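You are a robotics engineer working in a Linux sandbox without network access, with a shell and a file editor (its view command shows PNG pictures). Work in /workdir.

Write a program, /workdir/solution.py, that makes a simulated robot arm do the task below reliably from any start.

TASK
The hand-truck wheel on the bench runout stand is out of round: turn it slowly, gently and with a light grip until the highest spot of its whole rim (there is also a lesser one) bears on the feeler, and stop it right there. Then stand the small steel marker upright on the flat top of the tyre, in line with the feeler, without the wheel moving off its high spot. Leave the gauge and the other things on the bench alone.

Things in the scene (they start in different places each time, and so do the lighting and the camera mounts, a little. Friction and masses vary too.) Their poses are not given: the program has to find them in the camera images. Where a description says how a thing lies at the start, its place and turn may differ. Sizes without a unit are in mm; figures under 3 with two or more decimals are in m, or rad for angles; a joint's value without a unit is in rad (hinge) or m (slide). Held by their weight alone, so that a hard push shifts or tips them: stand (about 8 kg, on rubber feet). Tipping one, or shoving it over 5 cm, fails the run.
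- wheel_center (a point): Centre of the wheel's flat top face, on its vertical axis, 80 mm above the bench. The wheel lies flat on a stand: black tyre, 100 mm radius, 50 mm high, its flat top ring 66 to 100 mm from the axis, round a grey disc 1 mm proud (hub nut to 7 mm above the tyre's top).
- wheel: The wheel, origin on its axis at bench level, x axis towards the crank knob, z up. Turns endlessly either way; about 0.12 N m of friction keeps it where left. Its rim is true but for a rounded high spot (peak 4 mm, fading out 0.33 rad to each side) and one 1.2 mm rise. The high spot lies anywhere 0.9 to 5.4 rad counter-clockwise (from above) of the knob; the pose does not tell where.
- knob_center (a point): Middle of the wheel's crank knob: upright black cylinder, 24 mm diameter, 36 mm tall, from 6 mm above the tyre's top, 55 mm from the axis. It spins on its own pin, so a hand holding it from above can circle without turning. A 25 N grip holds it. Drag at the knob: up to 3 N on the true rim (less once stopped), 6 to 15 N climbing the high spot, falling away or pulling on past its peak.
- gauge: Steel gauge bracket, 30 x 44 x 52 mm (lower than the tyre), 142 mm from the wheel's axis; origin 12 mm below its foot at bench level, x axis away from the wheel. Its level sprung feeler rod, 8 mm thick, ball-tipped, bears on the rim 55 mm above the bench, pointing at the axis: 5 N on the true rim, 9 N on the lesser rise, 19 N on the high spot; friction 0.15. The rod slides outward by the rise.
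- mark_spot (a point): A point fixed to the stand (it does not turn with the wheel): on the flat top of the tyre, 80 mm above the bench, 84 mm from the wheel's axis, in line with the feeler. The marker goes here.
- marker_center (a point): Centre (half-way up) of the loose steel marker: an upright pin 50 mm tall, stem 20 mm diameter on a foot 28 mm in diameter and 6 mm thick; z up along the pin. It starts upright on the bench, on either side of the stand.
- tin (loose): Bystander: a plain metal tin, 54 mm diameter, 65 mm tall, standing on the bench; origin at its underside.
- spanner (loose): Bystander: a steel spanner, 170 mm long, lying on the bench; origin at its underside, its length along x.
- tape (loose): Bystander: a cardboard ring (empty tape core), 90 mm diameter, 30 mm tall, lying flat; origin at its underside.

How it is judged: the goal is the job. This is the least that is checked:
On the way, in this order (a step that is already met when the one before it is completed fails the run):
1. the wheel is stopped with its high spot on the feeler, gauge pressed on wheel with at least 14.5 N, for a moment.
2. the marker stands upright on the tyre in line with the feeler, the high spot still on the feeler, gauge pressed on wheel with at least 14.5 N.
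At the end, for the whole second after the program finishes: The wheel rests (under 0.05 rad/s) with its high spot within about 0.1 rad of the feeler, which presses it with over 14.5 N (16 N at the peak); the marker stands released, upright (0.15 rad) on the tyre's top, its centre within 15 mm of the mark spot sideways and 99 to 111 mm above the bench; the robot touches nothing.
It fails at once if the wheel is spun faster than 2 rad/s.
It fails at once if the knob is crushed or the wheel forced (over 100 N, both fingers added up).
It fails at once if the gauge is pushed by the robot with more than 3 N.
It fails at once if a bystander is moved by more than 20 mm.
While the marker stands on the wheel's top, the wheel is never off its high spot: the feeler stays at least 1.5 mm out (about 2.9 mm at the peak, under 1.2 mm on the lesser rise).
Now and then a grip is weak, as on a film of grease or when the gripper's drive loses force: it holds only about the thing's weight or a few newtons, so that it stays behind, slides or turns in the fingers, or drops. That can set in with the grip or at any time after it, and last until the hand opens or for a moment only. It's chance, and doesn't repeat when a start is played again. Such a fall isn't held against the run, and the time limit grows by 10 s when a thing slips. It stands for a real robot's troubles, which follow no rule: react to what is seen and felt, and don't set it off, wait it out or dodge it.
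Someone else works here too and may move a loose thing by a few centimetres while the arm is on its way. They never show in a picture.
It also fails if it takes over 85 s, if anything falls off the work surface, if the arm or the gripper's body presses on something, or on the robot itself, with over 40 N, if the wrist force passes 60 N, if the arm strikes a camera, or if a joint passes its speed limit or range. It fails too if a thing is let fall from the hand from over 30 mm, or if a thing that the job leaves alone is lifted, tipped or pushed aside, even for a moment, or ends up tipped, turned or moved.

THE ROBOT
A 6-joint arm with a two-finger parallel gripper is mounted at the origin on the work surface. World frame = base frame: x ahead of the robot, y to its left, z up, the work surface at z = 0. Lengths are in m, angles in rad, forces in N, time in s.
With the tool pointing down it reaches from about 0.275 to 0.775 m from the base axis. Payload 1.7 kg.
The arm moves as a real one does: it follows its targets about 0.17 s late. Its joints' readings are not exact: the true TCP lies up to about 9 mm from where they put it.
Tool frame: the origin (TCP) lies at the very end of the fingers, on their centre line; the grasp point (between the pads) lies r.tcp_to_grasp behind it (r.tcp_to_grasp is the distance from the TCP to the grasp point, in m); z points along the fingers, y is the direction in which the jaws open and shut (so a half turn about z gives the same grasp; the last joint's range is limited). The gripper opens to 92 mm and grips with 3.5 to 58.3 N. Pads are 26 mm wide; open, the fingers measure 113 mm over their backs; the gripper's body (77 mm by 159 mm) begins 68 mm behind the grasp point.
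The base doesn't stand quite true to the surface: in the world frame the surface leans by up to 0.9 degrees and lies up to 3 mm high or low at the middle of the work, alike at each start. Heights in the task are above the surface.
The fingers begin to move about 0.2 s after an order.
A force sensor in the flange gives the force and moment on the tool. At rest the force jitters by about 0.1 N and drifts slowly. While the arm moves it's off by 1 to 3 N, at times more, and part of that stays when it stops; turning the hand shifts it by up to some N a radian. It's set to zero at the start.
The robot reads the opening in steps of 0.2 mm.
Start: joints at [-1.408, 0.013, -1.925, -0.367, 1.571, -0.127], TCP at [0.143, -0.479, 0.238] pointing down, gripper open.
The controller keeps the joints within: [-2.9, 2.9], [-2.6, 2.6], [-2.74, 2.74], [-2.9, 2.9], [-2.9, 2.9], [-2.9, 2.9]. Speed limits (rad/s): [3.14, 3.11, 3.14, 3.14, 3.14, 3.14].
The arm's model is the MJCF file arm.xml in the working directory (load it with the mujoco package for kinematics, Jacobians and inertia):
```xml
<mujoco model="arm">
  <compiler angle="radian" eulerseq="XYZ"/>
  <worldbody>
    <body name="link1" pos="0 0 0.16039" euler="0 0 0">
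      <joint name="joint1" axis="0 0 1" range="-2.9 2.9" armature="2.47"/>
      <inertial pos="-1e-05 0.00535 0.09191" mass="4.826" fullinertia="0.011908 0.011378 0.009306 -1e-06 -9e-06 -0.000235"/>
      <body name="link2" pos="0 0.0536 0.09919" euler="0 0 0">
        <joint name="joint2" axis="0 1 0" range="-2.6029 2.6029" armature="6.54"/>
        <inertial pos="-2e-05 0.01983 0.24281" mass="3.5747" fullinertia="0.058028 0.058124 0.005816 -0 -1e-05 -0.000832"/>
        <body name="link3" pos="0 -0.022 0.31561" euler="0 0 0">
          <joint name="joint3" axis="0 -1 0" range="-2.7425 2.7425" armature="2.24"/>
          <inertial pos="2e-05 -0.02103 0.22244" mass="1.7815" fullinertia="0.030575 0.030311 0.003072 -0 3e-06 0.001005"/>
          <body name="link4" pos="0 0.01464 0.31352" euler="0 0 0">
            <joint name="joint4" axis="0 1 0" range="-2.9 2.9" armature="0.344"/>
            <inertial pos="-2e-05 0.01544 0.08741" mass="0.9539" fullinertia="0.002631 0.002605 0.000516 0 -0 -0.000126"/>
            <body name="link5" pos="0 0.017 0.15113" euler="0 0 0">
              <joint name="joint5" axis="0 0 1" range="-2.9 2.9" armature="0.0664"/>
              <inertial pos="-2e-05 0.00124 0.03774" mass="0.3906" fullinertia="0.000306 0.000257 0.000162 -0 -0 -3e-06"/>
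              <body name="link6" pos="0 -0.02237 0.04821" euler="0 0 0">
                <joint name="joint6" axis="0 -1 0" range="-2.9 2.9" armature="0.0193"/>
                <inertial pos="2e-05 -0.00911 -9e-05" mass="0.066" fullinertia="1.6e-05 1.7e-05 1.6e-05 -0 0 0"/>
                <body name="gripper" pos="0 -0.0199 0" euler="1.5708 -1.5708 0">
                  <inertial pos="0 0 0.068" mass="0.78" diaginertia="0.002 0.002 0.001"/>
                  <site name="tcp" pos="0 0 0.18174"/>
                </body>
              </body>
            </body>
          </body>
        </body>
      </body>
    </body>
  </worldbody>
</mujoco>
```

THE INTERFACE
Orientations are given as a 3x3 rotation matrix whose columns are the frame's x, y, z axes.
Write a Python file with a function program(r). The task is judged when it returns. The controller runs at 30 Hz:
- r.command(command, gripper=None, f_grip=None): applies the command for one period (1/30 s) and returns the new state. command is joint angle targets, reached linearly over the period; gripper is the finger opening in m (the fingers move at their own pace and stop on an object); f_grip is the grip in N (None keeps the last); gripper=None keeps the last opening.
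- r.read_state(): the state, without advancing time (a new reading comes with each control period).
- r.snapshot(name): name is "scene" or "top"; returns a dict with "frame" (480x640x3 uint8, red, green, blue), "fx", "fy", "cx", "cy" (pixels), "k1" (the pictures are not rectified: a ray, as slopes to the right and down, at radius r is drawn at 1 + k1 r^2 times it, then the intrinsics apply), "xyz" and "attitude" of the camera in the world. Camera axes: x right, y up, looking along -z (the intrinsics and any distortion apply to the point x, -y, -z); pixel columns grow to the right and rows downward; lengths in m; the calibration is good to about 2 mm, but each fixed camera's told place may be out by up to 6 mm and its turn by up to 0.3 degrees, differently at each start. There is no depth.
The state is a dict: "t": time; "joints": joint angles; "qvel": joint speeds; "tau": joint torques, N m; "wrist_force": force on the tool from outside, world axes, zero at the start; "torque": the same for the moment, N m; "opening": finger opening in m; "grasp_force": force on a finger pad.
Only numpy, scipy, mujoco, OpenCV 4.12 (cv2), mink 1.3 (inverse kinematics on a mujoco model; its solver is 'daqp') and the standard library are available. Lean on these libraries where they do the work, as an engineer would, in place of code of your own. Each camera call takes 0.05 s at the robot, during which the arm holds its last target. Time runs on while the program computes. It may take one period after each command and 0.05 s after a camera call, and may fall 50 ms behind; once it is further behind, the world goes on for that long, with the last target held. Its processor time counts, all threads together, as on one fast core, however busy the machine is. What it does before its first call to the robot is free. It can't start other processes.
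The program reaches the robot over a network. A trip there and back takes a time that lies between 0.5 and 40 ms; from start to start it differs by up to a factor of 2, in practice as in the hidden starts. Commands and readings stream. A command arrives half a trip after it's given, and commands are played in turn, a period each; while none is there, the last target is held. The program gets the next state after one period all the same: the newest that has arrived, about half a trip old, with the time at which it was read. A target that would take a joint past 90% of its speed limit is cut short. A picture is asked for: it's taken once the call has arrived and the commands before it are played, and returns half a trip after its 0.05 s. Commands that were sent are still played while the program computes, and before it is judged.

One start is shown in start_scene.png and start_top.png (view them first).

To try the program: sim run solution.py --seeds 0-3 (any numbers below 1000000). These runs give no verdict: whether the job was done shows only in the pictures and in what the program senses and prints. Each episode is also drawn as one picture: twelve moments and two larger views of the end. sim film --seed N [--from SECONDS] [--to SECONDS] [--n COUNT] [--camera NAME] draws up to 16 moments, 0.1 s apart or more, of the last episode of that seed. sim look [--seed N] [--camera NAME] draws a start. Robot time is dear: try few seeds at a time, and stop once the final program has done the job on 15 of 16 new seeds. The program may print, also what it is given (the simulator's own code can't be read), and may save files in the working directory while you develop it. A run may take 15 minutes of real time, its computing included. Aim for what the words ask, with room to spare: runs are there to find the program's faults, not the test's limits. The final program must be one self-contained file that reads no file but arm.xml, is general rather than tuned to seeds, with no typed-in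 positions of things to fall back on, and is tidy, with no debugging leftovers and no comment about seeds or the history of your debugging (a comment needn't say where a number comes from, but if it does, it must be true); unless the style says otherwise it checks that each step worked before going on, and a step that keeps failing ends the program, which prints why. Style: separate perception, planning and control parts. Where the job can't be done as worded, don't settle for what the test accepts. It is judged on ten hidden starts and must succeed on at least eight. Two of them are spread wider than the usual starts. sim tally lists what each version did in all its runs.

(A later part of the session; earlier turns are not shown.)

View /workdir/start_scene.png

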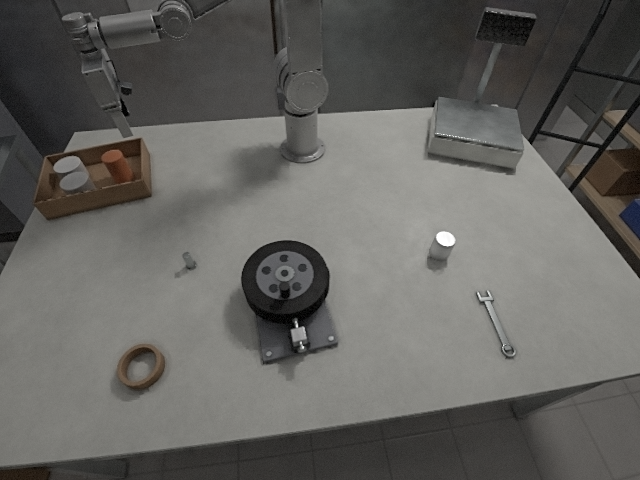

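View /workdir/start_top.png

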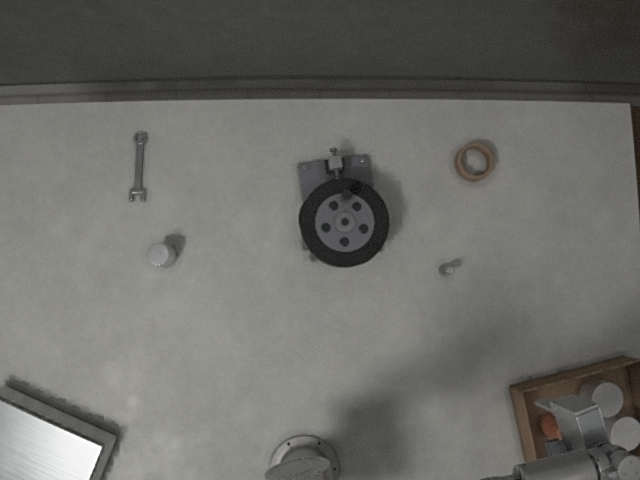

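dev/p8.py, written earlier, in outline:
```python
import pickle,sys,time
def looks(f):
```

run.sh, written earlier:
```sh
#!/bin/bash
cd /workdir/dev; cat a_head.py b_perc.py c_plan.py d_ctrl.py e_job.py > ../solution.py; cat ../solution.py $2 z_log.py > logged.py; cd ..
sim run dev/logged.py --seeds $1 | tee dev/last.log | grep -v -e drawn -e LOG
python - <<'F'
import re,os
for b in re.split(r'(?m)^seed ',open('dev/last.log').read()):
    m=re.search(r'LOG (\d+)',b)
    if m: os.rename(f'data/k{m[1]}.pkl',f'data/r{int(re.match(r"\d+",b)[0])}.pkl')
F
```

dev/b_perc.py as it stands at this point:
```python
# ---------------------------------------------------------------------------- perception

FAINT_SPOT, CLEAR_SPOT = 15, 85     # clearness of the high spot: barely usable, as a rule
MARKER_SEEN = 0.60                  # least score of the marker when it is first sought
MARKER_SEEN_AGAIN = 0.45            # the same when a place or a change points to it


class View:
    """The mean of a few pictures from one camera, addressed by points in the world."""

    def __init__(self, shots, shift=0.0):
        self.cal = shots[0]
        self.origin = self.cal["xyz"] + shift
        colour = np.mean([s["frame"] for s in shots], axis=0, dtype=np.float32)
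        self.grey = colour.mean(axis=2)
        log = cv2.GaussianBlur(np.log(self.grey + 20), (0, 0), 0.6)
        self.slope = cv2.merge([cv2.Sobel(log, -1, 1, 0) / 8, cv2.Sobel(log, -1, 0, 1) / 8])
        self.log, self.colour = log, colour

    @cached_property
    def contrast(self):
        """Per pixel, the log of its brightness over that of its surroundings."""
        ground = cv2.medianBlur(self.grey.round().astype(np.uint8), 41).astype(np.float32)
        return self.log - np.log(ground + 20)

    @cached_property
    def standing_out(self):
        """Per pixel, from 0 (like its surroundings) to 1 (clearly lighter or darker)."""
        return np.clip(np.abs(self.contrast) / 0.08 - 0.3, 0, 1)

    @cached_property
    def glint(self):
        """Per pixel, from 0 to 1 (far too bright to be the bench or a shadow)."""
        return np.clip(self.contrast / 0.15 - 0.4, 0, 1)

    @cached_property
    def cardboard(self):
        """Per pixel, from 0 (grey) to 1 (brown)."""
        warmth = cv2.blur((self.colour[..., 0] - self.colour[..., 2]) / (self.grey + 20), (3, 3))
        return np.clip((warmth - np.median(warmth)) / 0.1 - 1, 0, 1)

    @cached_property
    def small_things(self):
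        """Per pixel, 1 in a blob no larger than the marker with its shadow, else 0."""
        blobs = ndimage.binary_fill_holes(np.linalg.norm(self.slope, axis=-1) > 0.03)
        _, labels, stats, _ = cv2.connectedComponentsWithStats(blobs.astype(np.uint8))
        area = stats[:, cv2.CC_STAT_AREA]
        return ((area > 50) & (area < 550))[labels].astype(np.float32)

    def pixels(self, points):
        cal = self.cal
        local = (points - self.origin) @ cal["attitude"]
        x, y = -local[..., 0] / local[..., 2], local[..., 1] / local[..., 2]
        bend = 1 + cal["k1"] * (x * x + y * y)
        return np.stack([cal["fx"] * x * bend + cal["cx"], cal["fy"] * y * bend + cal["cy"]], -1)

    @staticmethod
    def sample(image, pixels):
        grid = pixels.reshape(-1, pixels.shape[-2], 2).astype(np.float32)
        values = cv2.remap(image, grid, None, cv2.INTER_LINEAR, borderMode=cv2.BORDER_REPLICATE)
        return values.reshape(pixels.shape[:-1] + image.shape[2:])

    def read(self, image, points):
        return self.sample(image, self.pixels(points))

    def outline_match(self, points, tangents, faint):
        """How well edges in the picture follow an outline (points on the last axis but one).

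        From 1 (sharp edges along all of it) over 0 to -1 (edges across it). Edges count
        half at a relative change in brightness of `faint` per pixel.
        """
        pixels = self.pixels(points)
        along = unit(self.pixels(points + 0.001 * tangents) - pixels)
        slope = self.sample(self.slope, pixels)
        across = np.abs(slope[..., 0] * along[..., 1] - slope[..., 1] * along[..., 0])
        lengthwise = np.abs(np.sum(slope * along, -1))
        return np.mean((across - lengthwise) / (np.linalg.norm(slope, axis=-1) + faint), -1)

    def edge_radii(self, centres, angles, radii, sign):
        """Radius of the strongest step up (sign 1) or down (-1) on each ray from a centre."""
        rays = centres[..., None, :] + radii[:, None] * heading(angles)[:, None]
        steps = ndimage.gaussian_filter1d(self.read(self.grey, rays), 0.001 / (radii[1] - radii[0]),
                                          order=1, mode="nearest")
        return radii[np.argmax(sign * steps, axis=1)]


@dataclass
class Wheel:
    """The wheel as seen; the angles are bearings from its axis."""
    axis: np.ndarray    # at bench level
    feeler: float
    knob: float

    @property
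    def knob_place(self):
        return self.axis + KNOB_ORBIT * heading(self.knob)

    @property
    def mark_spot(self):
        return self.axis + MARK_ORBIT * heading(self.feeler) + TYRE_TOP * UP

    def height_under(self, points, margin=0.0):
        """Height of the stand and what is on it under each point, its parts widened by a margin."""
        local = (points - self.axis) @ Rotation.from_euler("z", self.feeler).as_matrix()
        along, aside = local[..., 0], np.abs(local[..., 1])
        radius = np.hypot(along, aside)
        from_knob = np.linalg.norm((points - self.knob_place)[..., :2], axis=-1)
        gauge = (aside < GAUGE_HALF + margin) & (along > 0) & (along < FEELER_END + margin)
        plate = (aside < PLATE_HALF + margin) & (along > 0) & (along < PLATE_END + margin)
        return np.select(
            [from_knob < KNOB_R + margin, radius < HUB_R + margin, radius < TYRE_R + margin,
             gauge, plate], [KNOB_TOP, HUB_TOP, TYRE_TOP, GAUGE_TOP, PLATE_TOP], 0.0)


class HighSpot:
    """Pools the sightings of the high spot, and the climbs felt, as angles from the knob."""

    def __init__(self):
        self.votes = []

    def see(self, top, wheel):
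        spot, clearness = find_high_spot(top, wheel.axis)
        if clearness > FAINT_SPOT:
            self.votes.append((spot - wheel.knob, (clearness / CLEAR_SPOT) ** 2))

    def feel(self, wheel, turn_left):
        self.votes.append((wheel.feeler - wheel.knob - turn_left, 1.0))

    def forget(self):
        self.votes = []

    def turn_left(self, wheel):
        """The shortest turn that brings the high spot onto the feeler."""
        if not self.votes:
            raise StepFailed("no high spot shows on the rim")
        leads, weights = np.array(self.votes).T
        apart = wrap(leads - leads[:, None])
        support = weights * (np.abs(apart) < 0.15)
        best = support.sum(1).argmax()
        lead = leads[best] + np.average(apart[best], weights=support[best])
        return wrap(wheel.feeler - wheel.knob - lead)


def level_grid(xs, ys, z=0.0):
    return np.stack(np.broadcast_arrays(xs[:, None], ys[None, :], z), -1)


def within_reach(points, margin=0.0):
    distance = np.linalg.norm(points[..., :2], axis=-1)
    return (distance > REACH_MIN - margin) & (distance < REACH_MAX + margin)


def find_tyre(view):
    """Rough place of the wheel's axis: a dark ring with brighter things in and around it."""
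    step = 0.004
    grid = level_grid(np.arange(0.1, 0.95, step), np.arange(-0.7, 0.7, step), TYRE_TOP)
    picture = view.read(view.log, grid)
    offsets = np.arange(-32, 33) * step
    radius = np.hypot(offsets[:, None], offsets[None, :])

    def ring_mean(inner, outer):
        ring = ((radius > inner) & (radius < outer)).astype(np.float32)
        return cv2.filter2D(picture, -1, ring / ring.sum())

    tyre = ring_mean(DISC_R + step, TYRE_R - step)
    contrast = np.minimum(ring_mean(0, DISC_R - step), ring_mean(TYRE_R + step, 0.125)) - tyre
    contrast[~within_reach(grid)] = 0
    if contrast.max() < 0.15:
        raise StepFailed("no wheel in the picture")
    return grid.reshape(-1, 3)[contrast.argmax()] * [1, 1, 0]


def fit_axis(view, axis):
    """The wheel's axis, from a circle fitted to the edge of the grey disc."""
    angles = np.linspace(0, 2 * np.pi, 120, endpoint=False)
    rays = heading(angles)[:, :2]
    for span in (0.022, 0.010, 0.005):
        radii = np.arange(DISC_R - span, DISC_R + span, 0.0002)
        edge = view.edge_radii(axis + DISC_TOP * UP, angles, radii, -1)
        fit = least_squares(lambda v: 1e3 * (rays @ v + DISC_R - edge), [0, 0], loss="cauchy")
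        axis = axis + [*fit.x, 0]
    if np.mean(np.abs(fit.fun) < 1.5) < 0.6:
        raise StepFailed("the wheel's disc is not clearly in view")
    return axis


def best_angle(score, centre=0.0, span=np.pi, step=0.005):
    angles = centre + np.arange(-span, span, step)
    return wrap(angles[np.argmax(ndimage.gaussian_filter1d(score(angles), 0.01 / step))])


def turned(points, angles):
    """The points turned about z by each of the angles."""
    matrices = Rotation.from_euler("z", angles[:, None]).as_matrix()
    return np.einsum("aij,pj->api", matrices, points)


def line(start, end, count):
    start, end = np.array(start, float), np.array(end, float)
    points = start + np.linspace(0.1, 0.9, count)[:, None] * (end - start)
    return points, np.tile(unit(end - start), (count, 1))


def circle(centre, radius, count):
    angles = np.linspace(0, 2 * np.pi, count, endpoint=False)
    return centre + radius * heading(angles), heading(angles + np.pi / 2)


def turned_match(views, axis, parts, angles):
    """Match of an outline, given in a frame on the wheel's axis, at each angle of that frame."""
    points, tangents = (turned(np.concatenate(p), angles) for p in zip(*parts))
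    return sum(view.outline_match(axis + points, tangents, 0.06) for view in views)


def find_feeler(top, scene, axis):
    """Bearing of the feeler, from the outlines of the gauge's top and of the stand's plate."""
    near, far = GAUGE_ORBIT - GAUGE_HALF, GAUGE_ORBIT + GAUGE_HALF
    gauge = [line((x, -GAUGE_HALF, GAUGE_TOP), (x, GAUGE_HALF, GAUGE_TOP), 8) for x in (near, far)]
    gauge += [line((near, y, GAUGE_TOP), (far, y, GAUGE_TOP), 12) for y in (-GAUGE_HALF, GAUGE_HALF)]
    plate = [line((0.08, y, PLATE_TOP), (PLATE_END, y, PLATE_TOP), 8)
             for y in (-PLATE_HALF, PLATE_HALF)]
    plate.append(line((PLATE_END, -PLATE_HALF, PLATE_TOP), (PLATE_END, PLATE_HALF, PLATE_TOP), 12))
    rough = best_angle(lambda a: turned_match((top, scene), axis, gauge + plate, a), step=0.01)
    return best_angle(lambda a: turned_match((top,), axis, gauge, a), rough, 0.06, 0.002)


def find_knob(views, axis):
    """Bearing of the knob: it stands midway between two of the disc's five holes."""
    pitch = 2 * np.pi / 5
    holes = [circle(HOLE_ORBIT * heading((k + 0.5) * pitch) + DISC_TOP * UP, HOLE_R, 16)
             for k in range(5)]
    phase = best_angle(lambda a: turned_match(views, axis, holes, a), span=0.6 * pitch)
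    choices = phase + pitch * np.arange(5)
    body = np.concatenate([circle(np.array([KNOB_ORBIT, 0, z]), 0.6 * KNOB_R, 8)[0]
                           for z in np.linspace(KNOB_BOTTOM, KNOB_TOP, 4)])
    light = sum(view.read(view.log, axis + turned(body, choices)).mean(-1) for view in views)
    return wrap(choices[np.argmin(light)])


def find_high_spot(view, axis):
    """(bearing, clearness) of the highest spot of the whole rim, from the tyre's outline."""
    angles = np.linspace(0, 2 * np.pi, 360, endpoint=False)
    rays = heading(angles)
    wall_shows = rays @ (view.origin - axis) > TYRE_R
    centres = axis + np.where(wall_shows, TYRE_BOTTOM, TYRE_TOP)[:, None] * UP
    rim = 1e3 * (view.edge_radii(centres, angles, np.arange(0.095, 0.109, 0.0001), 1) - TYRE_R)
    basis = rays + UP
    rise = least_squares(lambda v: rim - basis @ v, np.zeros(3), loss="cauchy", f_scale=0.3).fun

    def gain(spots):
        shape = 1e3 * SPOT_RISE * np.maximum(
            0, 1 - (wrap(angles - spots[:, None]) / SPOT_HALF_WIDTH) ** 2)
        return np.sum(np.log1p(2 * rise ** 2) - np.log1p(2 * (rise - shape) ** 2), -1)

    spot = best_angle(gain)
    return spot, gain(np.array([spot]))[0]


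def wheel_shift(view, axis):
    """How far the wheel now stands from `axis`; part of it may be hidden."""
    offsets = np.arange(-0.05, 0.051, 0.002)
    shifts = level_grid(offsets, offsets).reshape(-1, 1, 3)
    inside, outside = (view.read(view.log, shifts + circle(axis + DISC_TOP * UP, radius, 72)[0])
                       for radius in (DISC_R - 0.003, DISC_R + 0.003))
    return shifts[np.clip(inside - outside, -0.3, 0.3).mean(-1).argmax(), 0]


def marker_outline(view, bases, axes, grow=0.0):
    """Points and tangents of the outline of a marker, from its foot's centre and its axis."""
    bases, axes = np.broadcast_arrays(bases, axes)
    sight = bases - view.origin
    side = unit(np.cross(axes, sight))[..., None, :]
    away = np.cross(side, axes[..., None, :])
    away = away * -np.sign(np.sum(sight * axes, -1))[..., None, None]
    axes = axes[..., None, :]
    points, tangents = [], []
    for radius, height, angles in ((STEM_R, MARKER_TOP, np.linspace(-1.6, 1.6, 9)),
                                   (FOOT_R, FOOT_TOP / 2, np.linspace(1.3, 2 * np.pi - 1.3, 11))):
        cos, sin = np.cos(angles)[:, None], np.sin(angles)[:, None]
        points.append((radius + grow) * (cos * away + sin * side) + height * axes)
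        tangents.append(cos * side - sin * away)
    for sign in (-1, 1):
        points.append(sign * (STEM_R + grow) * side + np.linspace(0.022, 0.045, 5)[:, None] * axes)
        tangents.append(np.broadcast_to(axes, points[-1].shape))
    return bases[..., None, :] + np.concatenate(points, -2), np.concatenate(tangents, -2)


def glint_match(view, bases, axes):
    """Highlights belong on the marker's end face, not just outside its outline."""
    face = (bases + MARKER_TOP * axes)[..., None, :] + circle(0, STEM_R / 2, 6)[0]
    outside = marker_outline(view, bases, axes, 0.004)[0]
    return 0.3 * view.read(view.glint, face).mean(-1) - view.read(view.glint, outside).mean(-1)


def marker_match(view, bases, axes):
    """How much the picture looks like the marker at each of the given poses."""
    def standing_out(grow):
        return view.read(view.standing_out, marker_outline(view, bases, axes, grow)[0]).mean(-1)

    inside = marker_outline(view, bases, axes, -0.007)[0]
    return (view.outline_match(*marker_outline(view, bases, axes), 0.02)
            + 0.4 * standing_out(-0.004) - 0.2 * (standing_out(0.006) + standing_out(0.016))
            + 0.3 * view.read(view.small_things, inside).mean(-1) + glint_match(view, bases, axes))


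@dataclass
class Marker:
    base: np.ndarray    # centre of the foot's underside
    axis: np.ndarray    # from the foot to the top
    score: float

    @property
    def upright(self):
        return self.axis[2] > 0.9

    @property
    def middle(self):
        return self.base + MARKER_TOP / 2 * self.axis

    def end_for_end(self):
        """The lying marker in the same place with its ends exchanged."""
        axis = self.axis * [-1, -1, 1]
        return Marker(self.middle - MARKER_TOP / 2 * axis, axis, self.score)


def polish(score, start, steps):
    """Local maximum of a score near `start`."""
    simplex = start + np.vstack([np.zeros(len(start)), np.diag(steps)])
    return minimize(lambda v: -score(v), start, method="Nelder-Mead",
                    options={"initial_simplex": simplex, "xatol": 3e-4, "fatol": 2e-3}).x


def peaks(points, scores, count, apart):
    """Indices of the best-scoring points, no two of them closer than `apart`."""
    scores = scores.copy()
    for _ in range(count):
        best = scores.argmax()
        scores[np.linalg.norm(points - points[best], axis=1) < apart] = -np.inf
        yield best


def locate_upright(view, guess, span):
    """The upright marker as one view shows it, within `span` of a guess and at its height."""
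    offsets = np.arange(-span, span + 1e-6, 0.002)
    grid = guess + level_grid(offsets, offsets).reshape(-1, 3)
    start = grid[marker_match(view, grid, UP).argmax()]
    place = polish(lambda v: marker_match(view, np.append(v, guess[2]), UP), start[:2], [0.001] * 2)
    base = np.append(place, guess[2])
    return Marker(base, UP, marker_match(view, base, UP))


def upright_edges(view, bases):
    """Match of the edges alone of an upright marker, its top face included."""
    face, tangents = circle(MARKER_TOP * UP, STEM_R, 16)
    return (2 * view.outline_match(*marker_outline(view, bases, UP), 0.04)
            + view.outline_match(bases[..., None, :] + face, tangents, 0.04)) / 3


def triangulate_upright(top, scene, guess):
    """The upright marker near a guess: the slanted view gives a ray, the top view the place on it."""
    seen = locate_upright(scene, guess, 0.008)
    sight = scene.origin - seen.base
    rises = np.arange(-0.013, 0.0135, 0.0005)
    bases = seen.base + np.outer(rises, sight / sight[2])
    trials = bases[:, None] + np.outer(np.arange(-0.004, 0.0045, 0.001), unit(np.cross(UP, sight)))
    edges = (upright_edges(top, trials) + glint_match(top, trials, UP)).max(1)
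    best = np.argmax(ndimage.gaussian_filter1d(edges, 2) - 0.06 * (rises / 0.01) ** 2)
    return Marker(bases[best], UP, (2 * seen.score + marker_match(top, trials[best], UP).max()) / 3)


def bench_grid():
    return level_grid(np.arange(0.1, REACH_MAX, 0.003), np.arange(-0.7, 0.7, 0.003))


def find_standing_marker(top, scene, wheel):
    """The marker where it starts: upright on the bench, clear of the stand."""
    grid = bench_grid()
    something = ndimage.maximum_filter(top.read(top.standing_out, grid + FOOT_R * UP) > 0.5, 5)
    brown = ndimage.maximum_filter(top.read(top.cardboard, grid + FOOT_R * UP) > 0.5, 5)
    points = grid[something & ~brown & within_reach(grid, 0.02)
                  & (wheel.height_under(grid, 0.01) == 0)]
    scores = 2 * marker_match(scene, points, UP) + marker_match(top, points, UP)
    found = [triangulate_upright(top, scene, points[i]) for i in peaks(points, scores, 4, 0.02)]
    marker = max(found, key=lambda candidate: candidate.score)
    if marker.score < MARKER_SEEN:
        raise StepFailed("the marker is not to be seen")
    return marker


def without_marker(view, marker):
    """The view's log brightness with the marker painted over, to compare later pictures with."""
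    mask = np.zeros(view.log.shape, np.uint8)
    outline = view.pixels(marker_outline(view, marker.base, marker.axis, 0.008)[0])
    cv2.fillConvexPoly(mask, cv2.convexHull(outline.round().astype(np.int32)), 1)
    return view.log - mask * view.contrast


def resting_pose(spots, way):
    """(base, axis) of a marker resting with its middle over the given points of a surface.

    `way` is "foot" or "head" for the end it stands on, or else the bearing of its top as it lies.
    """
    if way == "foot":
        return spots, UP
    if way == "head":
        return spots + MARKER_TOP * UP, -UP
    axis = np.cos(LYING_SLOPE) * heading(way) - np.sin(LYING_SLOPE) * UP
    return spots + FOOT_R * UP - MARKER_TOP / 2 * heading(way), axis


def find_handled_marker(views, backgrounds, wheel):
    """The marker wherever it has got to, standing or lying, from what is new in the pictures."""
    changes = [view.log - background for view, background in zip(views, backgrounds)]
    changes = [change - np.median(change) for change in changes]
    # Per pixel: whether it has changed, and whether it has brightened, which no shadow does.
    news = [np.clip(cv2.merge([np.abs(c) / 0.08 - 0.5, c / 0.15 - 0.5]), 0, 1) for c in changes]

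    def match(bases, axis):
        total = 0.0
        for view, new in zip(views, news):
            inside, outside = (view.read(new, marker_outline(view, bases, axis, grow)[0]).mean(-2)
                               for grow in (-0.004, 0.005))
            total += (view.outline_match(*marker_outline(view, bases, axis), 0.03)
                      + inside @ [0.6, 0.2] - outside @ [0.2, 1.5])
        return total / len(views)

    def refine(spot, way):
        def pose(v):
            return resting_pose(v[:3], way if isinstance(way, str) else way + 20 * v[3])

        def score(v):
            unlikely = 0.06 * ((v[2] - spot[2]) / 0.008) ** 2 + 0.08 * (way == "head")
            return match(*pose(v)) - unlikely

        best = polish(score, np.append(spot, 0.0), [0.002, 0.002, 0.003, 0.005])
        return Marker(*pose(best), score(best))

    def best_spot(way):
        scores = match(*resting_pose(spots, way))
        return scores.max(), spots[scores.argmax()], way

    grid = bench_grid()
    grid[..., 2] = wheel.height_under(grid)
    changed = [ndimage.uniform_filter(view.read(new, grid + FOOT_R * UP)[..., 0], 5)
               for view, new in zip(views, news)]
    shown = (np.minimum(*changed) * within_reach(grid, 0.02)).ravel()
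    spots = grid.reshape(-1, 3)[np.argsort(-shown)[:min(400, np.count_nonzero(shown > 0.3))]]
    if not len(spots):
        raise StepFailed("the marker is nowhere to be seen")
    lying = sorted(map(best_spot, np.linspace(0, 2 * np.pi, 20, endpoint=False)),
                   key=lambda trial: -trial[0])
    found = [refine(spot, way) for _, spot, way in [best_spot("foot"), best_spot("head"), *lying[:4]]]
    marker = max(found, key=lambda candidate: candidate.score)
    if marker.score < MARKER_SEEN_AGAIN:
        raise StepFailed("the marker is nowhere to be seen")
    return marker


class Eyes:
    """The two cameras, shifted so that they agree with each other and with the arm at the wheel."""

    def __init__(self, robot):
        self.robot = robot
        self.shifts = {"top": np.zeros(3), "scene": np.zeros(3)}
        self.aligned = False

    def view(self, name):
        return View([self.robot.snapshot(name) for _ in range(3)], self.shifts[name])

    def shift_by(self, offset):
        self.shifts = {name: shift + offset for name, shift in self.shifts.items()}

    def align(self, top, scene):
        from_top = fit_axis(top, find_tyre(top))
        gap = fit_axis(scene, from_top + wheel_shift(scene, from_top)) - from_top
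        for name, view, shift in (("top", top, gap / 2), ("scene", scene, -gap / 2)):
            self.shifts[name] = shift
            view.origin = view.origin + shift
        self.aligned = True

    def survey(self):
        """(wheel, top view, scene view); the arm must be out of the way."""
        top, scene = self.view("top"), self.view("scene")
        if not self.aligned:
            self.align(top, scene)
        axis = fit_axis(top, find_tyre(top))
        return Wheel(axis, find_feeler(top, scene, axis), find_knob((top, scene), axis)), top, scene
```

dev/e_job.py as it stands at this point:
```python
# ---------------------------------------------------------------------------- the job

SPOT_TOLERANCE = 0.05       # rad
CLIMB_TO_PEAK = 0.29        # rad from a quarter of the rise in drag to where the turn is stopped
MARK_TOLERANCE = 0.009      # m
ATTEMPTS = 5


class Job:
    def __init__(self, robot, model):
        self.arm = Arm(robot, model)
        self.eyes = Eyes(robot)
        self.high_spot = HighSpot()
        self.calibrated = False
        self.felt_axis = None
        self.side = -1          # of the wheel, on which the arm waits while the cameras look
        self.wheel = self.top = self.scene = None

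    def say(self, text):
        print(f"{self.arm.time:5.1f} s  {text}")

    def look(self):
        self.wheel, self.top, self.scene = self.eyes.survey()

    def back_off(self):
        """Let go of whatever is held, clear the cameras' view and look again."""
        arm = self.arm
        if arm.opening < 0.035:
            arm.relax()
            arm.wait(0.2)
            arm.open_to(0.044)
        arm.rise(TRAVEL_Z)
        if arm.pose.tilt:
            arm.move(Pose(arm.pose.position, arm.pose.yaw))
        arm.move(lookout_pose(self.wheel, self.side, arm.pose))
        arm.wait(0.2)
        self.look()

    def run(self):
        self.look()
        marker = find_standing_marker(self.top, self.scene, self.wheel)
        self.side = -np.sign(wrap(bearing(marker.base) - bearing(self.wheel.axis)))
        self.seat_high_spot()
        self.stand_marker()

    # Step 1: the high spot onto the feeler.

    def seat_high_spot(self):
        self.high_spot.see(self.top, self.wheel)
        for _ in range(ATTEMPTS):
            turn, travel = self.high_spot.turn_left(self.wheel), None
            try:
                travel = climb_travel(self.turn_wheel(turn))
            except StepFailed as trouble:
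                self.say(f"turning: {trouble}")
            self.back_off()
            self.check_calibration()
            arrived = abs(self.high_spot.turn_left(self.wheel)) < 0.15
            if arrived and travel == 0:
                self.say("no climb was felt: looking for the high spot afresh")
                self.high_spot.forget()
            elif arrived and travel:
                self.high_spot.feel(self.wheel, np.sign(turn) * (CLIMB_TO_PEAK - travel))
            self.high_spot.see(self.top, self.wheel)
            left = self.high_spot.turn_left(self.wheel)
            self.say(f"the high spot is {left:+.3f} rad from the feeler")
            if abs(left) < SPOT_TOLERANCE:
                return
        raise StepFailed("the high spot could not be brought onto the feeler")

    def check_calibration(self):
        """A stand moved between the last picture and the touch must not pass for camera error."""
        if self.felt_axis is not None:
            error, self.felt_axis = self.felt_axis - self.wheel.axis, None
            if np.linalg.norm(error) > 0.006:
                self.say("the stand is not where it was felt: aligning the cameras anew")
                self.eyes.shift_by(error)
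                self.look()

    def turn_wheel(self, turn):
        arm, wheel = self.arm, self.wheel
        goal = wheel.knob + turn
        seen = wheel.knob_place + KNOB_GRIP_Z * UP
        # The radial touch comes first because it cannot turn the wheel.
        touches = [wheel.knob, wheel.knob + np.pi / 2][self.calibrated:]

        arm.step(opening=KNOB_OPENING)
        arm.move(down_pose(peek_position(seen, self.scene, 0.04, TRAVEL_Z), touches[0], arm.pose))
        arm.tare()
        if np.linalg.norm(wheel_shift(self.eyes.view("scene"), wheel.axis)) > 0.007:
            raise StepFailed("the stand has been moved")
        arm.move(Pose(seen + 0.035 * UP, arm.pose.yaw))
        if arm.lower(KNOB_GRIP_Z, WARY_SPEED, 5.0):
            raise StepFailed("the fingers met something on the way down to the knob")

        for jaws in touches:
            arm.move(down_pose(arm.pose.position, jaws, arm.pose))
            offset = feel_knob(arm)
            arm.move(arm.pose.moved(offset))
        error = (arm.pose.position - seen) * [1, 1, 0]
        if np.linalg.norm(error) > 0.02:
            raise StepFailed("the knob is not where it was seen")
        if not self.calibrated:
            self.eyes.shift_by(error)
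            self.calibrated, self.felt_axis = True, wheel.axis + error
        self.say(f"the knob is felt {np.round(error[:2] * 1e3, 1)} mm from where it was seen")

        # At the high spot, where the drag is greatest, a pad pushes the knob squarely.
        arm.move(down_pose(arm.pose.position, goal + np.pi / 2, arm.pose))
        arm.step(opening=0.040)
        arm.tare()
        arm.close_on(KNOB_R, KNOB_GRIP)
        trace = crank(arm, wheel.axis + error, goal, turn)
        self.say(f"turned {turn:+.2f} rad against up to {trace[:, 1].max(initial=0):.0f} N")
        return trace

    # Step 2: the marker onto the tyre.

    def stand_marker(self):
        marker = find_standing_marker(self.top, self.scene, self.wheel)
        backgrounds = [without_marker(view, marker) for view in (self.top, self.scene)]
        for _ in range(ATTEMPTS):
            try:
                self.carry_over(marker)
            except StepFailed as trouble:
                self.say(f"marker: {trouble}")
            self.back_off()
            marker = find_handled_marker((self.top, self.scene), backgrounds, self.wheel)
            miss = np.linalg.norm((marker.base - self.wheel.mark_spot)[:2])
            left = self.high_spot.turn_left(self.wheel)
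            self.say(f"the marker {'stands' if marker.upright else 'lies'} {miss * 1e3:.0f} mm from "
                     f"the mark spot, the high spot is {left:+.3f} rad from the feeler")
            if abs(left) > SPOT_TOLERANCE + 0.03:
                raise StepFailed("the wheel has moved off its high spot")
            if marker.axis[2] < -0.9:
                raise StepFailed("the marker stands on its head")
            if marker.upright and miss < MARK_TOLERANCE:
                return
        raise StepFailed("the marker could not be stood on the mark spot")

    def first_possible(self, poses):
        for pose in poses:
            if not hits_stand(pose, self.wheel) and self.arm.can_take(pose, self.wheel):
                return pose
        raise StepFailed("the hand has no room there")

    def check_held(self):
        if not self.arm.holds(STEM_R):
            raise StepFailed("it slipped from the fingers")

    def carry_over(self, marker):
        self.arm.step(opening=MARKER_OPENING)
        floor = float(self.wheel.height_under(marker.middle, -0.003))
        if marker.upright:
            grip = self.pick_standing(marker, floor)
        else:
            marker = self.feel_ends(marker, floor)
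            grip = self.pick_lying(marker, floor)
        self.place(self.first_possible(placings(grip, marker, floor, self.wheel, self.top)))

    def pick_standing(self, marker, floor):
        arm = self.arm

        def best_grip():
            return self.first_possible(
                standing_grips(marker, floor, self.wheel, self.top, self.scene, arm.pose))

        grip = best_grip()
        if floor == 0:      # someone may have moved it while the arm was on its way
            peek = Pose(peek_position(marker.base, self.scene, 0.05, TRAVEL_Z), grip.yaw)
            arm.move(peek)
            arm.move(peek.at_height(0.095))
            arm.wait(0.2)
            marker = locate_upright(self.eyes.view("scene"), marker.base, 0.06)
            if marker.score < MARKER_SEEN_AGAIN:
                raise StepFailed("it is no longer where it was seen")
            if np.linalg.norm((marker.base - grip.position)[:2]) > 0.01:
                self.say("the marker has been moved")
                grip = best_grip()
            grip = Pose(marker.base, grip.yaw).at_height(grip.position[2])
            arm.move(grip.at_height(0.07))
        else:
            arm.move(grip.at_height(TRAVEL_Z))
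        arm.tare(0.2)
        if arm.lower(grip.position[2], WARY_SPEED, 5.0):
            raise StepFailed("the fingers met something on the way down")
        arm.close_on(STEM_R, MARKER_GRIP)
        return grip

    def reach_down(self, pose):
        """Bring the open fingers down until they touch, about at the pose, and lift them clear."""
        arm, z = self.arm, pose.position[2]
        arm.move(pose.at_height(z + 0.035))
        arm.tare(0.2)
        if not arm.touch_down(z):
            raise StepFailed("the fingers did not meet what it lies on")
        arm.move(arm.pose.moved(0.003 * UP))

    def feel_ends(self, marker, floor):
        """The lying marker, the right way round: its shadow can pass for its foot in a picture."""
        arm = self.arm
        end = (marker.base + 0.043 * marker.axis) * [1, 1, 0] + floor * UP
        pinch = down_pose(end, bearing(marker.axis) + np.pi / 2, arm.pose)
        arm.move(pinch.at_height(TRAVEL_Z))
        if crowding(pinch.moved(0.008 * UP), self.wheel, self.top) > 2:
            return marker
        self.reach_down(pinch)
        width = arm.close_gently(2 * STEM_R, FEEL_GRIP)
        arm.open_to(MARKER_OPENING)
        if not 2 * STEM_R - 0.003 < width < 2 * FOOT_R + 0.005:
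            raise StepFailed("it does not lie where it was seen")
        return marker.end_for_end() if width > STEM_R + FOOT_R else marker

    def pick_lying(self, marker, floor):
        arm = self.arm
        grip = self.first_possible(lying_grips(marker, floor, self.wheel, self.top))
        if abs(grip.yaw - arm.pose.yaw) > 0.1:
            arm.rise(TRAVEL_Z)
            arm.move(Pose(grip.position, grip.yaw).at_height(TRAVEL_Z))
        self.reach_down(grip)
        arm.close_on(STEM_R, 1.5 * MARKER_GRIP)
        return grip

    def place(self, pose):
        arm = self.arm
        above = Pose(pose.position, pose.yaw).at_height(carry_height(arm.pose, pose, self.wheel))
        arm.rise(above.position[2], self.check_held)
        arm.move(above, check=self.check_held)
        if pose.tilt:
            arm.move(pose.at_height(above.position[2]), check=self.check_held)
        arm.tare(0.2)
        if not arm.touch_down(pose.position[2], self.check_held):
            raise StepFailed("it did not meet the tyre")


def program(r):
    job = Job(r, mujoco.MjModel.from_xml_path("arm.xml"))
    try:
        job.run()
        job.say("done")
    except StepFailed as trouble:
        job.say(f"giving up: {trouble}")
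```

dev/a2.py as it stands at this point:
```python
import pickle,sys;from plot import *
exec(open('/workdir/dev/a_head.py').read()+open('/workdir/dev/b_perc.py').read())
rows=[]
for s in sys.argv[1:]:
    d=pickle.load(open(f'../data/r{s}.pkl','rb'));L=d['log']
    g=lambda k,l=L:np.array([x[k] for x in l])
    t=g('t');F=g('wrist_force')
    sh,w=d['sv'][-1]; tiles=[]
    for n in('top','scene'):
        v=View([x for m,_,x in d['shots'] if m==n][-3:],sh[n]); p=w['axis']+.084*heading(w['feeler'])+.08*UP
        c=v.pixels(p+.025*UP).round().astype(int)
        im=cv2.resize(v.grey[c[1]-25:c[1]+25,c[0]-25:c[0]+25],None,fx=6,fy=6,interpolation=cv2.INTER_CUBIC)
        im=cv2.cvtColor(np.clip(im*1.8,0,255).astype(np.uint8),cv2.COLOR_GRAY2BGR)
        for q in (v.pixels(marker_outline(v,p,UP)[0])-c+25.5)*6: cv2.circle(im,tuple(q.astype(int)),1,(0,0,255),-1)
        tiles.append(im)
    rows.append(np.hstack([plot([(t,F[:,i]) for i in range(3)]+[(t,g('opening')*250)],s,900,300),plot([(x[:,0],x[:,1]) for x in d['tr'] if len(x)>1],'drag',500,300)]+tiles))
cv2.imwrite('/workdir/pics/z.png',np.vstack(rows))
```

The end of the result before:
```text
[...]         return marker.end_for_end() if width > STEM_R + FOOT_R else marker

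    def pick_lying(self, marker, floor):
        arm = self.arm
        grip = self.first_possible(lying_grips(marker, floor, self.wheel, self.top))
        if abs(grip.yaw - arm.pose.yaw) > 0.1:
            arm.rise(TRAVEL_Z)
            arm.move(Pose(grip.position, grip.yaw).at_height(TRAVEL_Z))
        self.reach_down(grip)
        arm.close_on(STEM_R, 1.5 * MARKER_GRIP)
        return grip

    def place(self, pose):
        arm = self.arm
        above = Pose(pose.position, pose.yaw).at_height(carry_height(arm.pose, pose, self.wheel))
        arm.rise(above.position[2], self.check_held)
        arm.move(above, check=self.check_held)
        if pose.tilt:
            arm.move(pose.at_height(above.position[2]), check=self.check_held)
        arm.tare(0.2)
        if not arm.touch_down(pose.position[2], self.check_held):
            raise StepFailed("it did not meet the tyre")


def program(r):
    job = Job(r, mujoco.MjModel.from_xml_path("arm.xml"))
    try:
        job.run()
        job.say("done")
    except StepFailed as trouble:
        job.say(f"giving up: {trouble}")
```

```bash
cd /workdir/dev; python - <<'E'
s=open('b_perc.py').read()
s=s.replace('barely usable, as a rule','barely usable, typical')
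s=s.replace('''    """How far the wheel now stands from `axis`; part of it may be hidden."""''','''    """How far the wheel, which may be partly hidden, stands from `axis`; zero unless clearly off."""''')
s=s.replace('''    return shifts[np.clip(inside - outside, -0.3, 0.3).mean(-1).argmax(), 0]
''','''    scores = np.clip(inside - outside, -0.3, 0.3).mean(-1)
    unmoved = scores[np.linalg.norm(shifts[:, 0], axis=-1) < 0.005].max()
    return shifts[scores.argmax(), 0] if scores.max() > unmoved + 0.04 else np.zeros(3)
''')
open('b_perc.py','w').write(s)
s=open('e_job.py').read()
s=s.replace('''        if np.linalg.norm(wheel_shift(self.eyes.view("scene"), wheel.axis)) > 0.007:''','''        if wheel_shift(self.eyes.view("scene"), wheel.axis).any():''')
s=s.replace('''        if pose.tilt:
            arm.move(pose.at_height(above.position[2]), check=self.check_held)
        arm.tare(0.2)
''','''        shift = wheel_shift(self.eyes.view("scene"), self.wheel.axis)
        if shift.any():
            self.say("the stand has been moved")
        if pose.tilt or shift.any():
            arm.move(pose.moved(shift).at_height(above.position[2]), check=self.check_held)
        arm.tare(0.1)
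''')
s=s.replace('''ATTEMPTS = 5
''','''ATTEMPTS = 5
LAST_START = 70.0           # s; a later attempt could not be finished in time
''')
s=s.replace('''                return
        raise StepFailed("the marker could not''','''                return
            if self.arm.time > LAST_START:
                break
        raise StepFailed("the marker could not''')
s=s.replace('''        # The radial touch comes first because it cannot turn the wheel.
        touches = [wheel.knob, wheel.knob + np.pi / 2][self.calibrated:]
''','''        # The radial touch, needed only once, comes first because it cannot turn the wheel.
        radial, tangential = wheel.knob, wheel.knob + np.pi / 2
        touches = [tangential] if self.calibrated else [radial, tangential]
''')
s=s.replace('''    def turn_wheel(self, turn):
''','''    def turn_wheel(self, turn):
        """Find the knob by touch, grip it and turn the wheel; returns the trace of the drag."""
''').replace('''    def pick_standing(self, marker, floor):
''','''    def pick_standing(self, marker, floor):
        """Grip the marker, which stands at height `floor`; returns the pose of the grip."""
''').replace('''    def pick_lying(self, marker, floor):
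''','''    def pick_lying(self, marker, floor):
        """Grip the marker, which lies at height `floor`; returns the pose of the grip."""
''').replace('''    def place(self, pose):
''','''    def place(self, pose):
        """Carry the marker over and lower it until it rests on the tyre."""
''')
open('e_job.py','w').write(s)
import pickle,numpy as np
from scipy.ndimage import binary_erosion as be
for s in(9,13):
    L=pickle.load(open(f'../data/r{s}.pkl','rb'))['log']
    f=np.array([x['grasp_force'] for x in L]);o=np.array([x['opening'] for x in L]);ok=be((o<.026)&(o>.018),np.ones(31))
    print([(round(L[i]['t'],2),round(f[i]),round(o[i]*1e3,1)) for i in np.flatnonzero(ok&(f<20))])
E
cat > off.py <<'E'

# test harness: first placement 13 mm off to the side; log the occluded stand check
_place=Job.place; _n=[0]
def _p(self,pose):
    _n[0]+=1
    _place(self,pose.moved(.013*heading(self.wheel.feeler+1.57)) if _n[0]==1 else pose)
Job.place=_p
E
./run.sh 23-24 off.py; sed -i 's/^TILT=None/TILT=0/; s/share=\[[^]]*\]\[k%6\]/share=[.2,.4][k%2]/' drop.py; ./run.sh 25-26 drop.py; python p8.py r23 r24 r25 r26 >/dev/null
python - <<'E'
from p8 import *
for s in (23,24,25,26):
    d=pickle.load(open(f'../data/r{s}.pkl','rb'));sh,w=d['sv'][-1];S=[x for x in d['shots'] if x[0]=='scene']
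    v=View([x[2] for x in S[-6:-3]],sh['scene']); print(s,[wheel_shift(v,w['axis']+o) for o in([0,0,0],[.02,0,0],[0,-.015,0])])
E
```

View /workdir/pics/z.png

```text
[(32.16, 8, np.float64(19.8)), (32.19, 8, np.float64(19.8)), (32.23, 8, np.float64(19.8)), (32.26, 8, np.float64(19.8)), (32.29, 8, np.float64(19.8)), (32.33, 8, np.float64(19.8)), (32.36, 8, np.float64(19.8)), (32.39, 8, np.float64(19.8))]
[(50.11, 18, np.float64(19.6)), (50.14, 8, np.float64(19.8)), (50.17, 7, np.float64(19.8)), (50.21, 7, np.float64(19.8))]
seed 23: ran (74.66 s, 2.47 s of it while the program computed)
  peaks (forces smoothed over 0.04 s; joint_speed as a share of its limit): {'wrist_N': 32.06, 'joint_speed': 0.66}; upsets: ['stand was moved 27 mm at 3.2 s']
  printed:
      4.4 s  turning: the stand has been moved
      6.3 s  the high spot is +1.501 rad from the feeler
     17.1 s  the knob is felt [2.5 2.1] mm from where it was seen
     24.1 s  turned +1.50 rad against up to 23 N
     27.3 s  the high spot is -0.058 rad from the feeler
     34.8 s  the knob is felt [-0.1  0. ] mm from where it was seen
     38.2 s  turned -0.06 rad against up to 24 N
     41.4 s  the high spot is -0.019 rad from the feeler
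     59.1 s  the marker stands 14 mm from the mark spot, the high spot is -0.019 rad from the feeler
     72.2 s  the marker stands 0 mm from the mark spot, the high spot is -0.014 rad from the feeler
     72.2 s  done
seed 24: ran (59.73 s, 2.27 s of it while the program computed)
  peaks (forces smoothed over 0.04 s; joint_speed as a share of its limit): {'wrist_N': 22.07, 'joint_speed': 0.66}; upsets: ['stand was moved 35 mm at 2.4 s']
  printed:
      3.5 s  turning: the stand has been moved
      5.2 s  the high spot is +2.761 rad from the feeler
     15.6 s  the knob is felt [ 2.7 -5.2] mm from where it was seen
     24.5 s  turned +2.76 rad against up to 22 N
     27.1 s  the high spot is -0.003 rad from the feeler
     44.4 s  the marker stands 20 mm from the mark spot, the high spot is -0.003 rad from the feeler
     57.1 s  the marker stands 1 mm from the mark spot, the high spot is +0.002 rad from the feeler
     57.1 s  done
2 run
seed 25: ran (54.45 s, 2.4 s of it while the program computed)
  peaks (forces smoothed over 0.04 s; joint_speed as a share of its limit): {'wrist_N': 21.54, 'joint_speed': 0.68}
  printed:
     11.5 s  the knob is felt [ 3.9 -0.5] mm from where it was seen
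     17.8 s  turned -1.31 rad against up to 19 N
     20.6 s  the high spot is -0.004 rad from the feeler
    DROP 0.2 0
     30.5 s  marker: dropped for the test
     34.2 s  the marker stands 516 mm from the mark spot, the high spot is -0.004 rad from the feeler
     52.0 s  the marker stands 5 mm from the mark spot, the high spot is -0.004 rad from the feeler
     52.0 s  done
seed 26: ran (67.23 s, 2.33 s of it while the program computed)
  peaks (forces smoothed over 0.04 s; joint_speed as a share of its limit): {'wrist_N': 25.97, 'joint_speed': 0.66}
  printed:
     11.8 s  the knob is felt [ 3.5 -1.3] mm from where it was seen
     20.6 s  turned +2.62 rad against up to 25 N
     23.4 s  the high spot is +0.058 rad from the feeler
     30.3 s  the knob is felt [-0.8 -2.6] mm from where it was seen
     33.6 s  turned +0.06 rad against up to 27 N
     36.4 s  the high spot is +0.017 rad from the feeler
    DROP 0.2 0
     45.8 s  marker: dropped for the test
     48.9 s  the marker stands 332 mm from the mark spot, the high spot is +0.012 rad from the feeler
     65.0 s  the marker stands 4 mm from the mark spot, the high spot is +0.017 rad from the feeler
     65.0 s  done
2 run
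23 [array([0., 0., 0.]), array([-2.00000000e-02,  4.16333634e-17,  0.00000000e+00]), array([4.16333634e-17, 1.40000000e-02, 0.00000000e+00])]
24 [array([0., 0., 0.]), array([-0.022, -0.002,  0.   ]), array([-0.002,  0.014,  0.   ])]
25 [array([0., 0., 0.]), array([-0.018, -0.004,  0.   ]), array([0.002, 0.012, 0.   ])]
26 [array([0., 0., 0.]), array([-0.02 , -0.002,  0.   ]), array([4.16333634e-17, 1.40000000e-02, 0.00000000e+00])]
```

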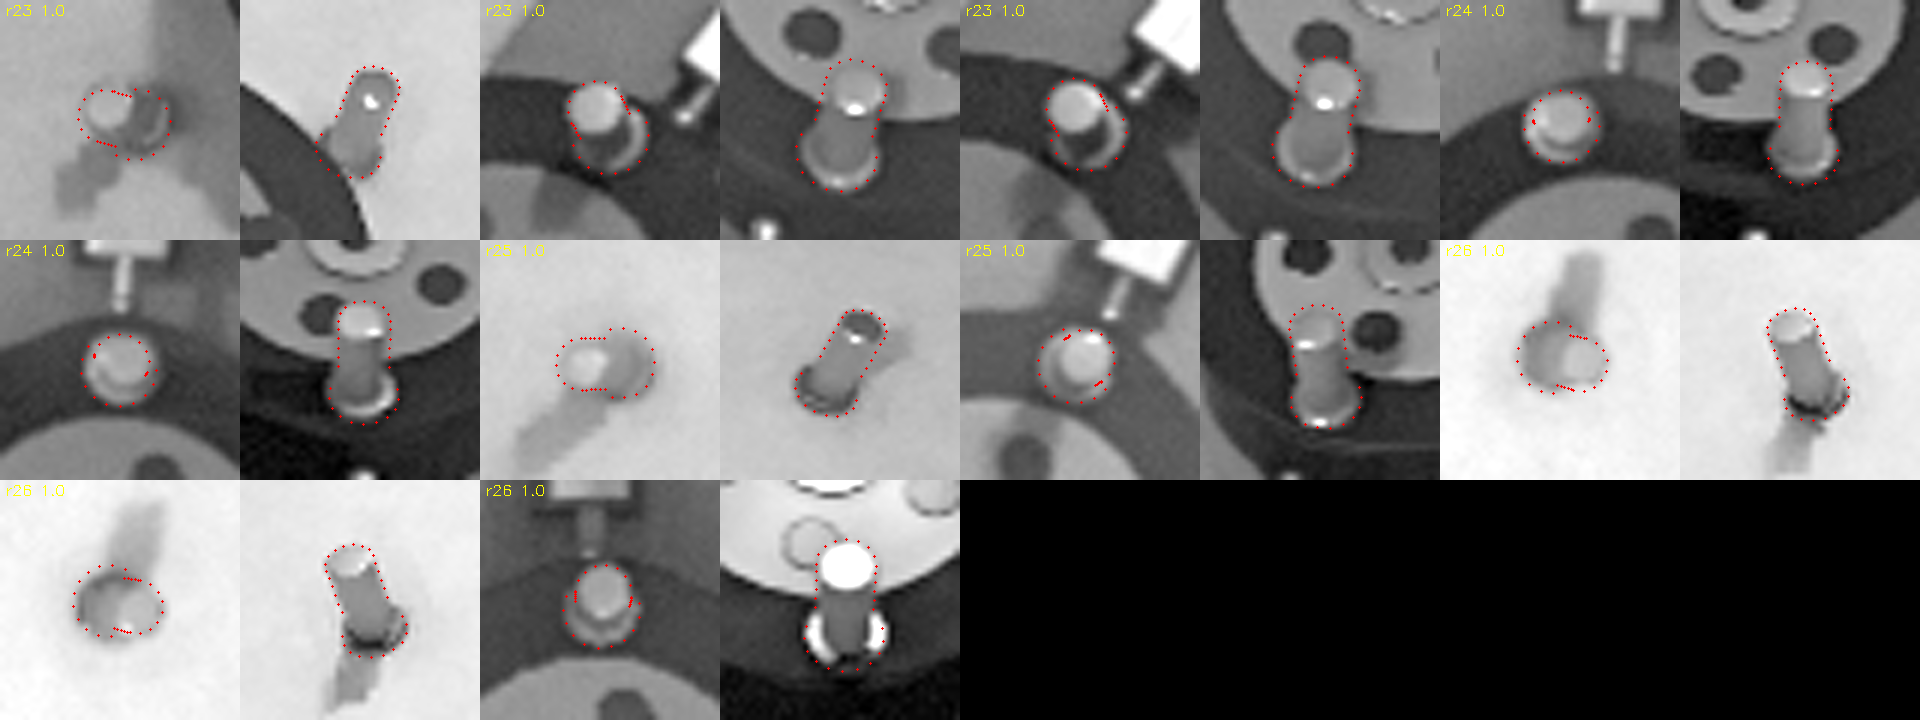

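```bash
cd /workdir/dev; cat > p9.py <<'E'
from p8 import *
exec(open('c_plan.py').read()+open('d_ctrl.py').read())
for s in (23,26,24,25,19,18):
    f=f'../data/r{s}.pkl';L=looks(f);d=pickle.load(open(f,'rb'));print('seed',s,[climb_travel(t) for t in d['tr']])
    for T,S,W,t in L[:4]:
        sp,c=find_high_spot(T,W.axis); k=''
        try: k=find_standing_marker(T,S,W); k=(round(k.score,2),(k.base-W.axis).round(3),round(locate_upright(S,k.base,.01).score,2))
        except StepFailed: pass
        print('  t %.0f'%t,W.axis.round(4),'feeler %.3f knob %.3f spot %.3f lead %.3f clear %.0f'%(W.feeler,W.knob,sp,wrap(sp-W.knob),c),k)
E
python p9.py; python a2.py 23 26
```

View /workdir/pics/z.png

```text
seed 23 [np.float64(0.3748134153412779), None]
  t 0 [0.5934 0.0979 0.    ] feeler -0.644 knob -0.499 spot -2.142 lead -1.643 clear 57 (np.float64(0.85), array([-0.054,  0.158,  0.004]), np.float64(1.1))
  t 6 [0.6145 0.1144 0.    ] feeler -0.644 knob -0.499 spot -2.147 lead -1.648 clear 58 (np.float64(0.67), array([-0.076,  0.143,  0.005]), np.float64(0.91))
  t 27 [0.617  0.1166 0.    ] feeler -0.644 knob 0.998 spot -0.542 lead -1.539 clear 70 (np.float64(0.67), array([-0.076,  0.144,  0.003]), np.float64(0.9))
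  t 41 [0.6169 0.1167 0.    ] feeler -0.644 knob 0.948 spot -0.567 lead -1.514 clear 60 (np.float64(0.66), array([-0.076,  0.143,  0.003]), np.float64(0.91))
seed 26 [np.float64(0.24162666186868442), None]
  t 0 [ 0.541  -0.0477  0.    ] feeler 0.026 knob 0.286 spot -2.597 lead -2.883 clear 96 (np.float64(0.87), array([-0.132, -0.27 , -0.003]), np.float64(1.03))
  t 23 [ 0.5443 -0.0491  0.    ] feeler 0.024 knob 2.839 spot -0.027 lead -2.866 clear 61 (np.float64(1.19), array([-0.135, -0.27 , -0.008]), np.float64(1.33))
  t 36 [ 0.5443 -0.0491  0.    ] feeler 0.024 knob 2.879 spot 0.013 lead -2.866 clear 51 (np.float64(1.19), array([-0.135, -0.27 , -0.008]), np.float64(1.33))
  t 49 [ 0.5443 -0.0491  0.    ] feeler 0.024 knob 2.884 spot -0.002 lead -2.886 clear 61 (np.float64(1.17), array([-0.124, -0.262, -0.007]), np.float64(1.29))
seed 24 [np.float64(0.309198480279977)]
  t 0 [ 0.4407 -0.0144  0.    ] feeler -0.038 knob 0.016 spot -2.797 lead -2.813 clear 94 (np.float64(1.27), array([-0.064,  0.408,  0.002]), np.float64(1.37))
  t 5 [ 0.4093 -0.029   0.    ] feeler -0.038 knob 0.016 spot -2.802 lead -2.818 clear 92 (np.float64(1.27), array([-0.032,  0.422,  0.002]), np.float64(1.37))
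  t 27 [ 0.4118 -0.0341  0.    ] feeler -0.038 knob 2.779 spot -0.047 lead -2.826 clear 86 (np.float64(1.26), array([-0.032,  0.422,  0.002]), np.float64(1.37))
  t 44 [ 0.4118 -0.0341  0.    ] feeler -0.038 knob 2.779 spot -0.037 lead -2.816 clear 85 
seed 25 [np.float64(0.297890675414626)]
  t 0 [ 0.4273 -0.1055  0.    ] feeler -0.466 knob -0.911 spot 0.848 lead 1.759 clear 74 (np.float64(1.16), array([0.012, 0.475, 0.002]), np.float64(1.28))
  t 21 [ 0.431 -0.106  0.   ] feeler -0.464 knob -2.212 spot -0.447 lead 1.766 clear 59 (np.float64(1.15), array([0.013, 0.477, 0.001]), np.float64(1.27))
  t 34 [ 0.431  -0.1061  0.    ] feeler -0.464 knob -2.212 spot -0.452 lead 1.761 clear 61 (np.float64(1.22), array([0.013, 0.474, 0.001]), np.float64(1.34))
  t 52 [ 0.4311 -0.106   0.    ] feeler -0.464 knob -2.212 spot -0.442 lead 1.771 clear 73 
seed 19 [np.float64(0.3016502768684366)]
  t 0 [0.4764 0.112  0.    ] feeler -0.634 knob -0.619 spot 0.713 lead 1.332 clear 87 (np.float64(1.21), array([-0.138, -0.368,  0.004]), np.float64(1.38))
  t 21 [0.4802 0.1083 0.    ] feeler -0.632 knob -1.941 spot -0.562 lead 1.379 clear 70 (np.float64(1.24), array([-0.138, -0.368,  0.004]), np.float64(1.38))
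  t 34 [0.4802 0.1083 0.    ] feeler -0.634 knob -1.937 spot -0.572 lead 1.366 clear 69 
  t 46 [0.4802 0.1083 0.    ] feeler -0.634 knob -1.941 spot -0.572 lead 1.369 clear 69 
seed 18 [np.float64(0.3267599118108466)]
  t 0 [0.5769 0.0408 0.    ] feeler -0.908 knob -0.484 spot 2.948 lead -2.851 clear 91 (np.float64(1.32), array([-0.19 , -0.386, -0.005]), np.float64(1.41))
  t 6 [0.6071 0.0574 0.    ] feeler -0.908 knob -0.484 spot 2.883 lead -2.916 clear 64 (np.float64(1.23), array([-0.22 , -0.402, -0.005]), np.float64(1.33))
  t 28 [0.607  0.0563 0.    ] feeler -0.908 knob 1.963 spot -0.887 lead -2.849 clear 85 (np.float64(1.24), array([-0.22 , -0.402, -0.005]), np.float64(1.34))
  t 43 [0.6069 0.0563 0.    ] feeler -0.908 knob 1.963 spot -0.887 lead -2.849 clear 71
```

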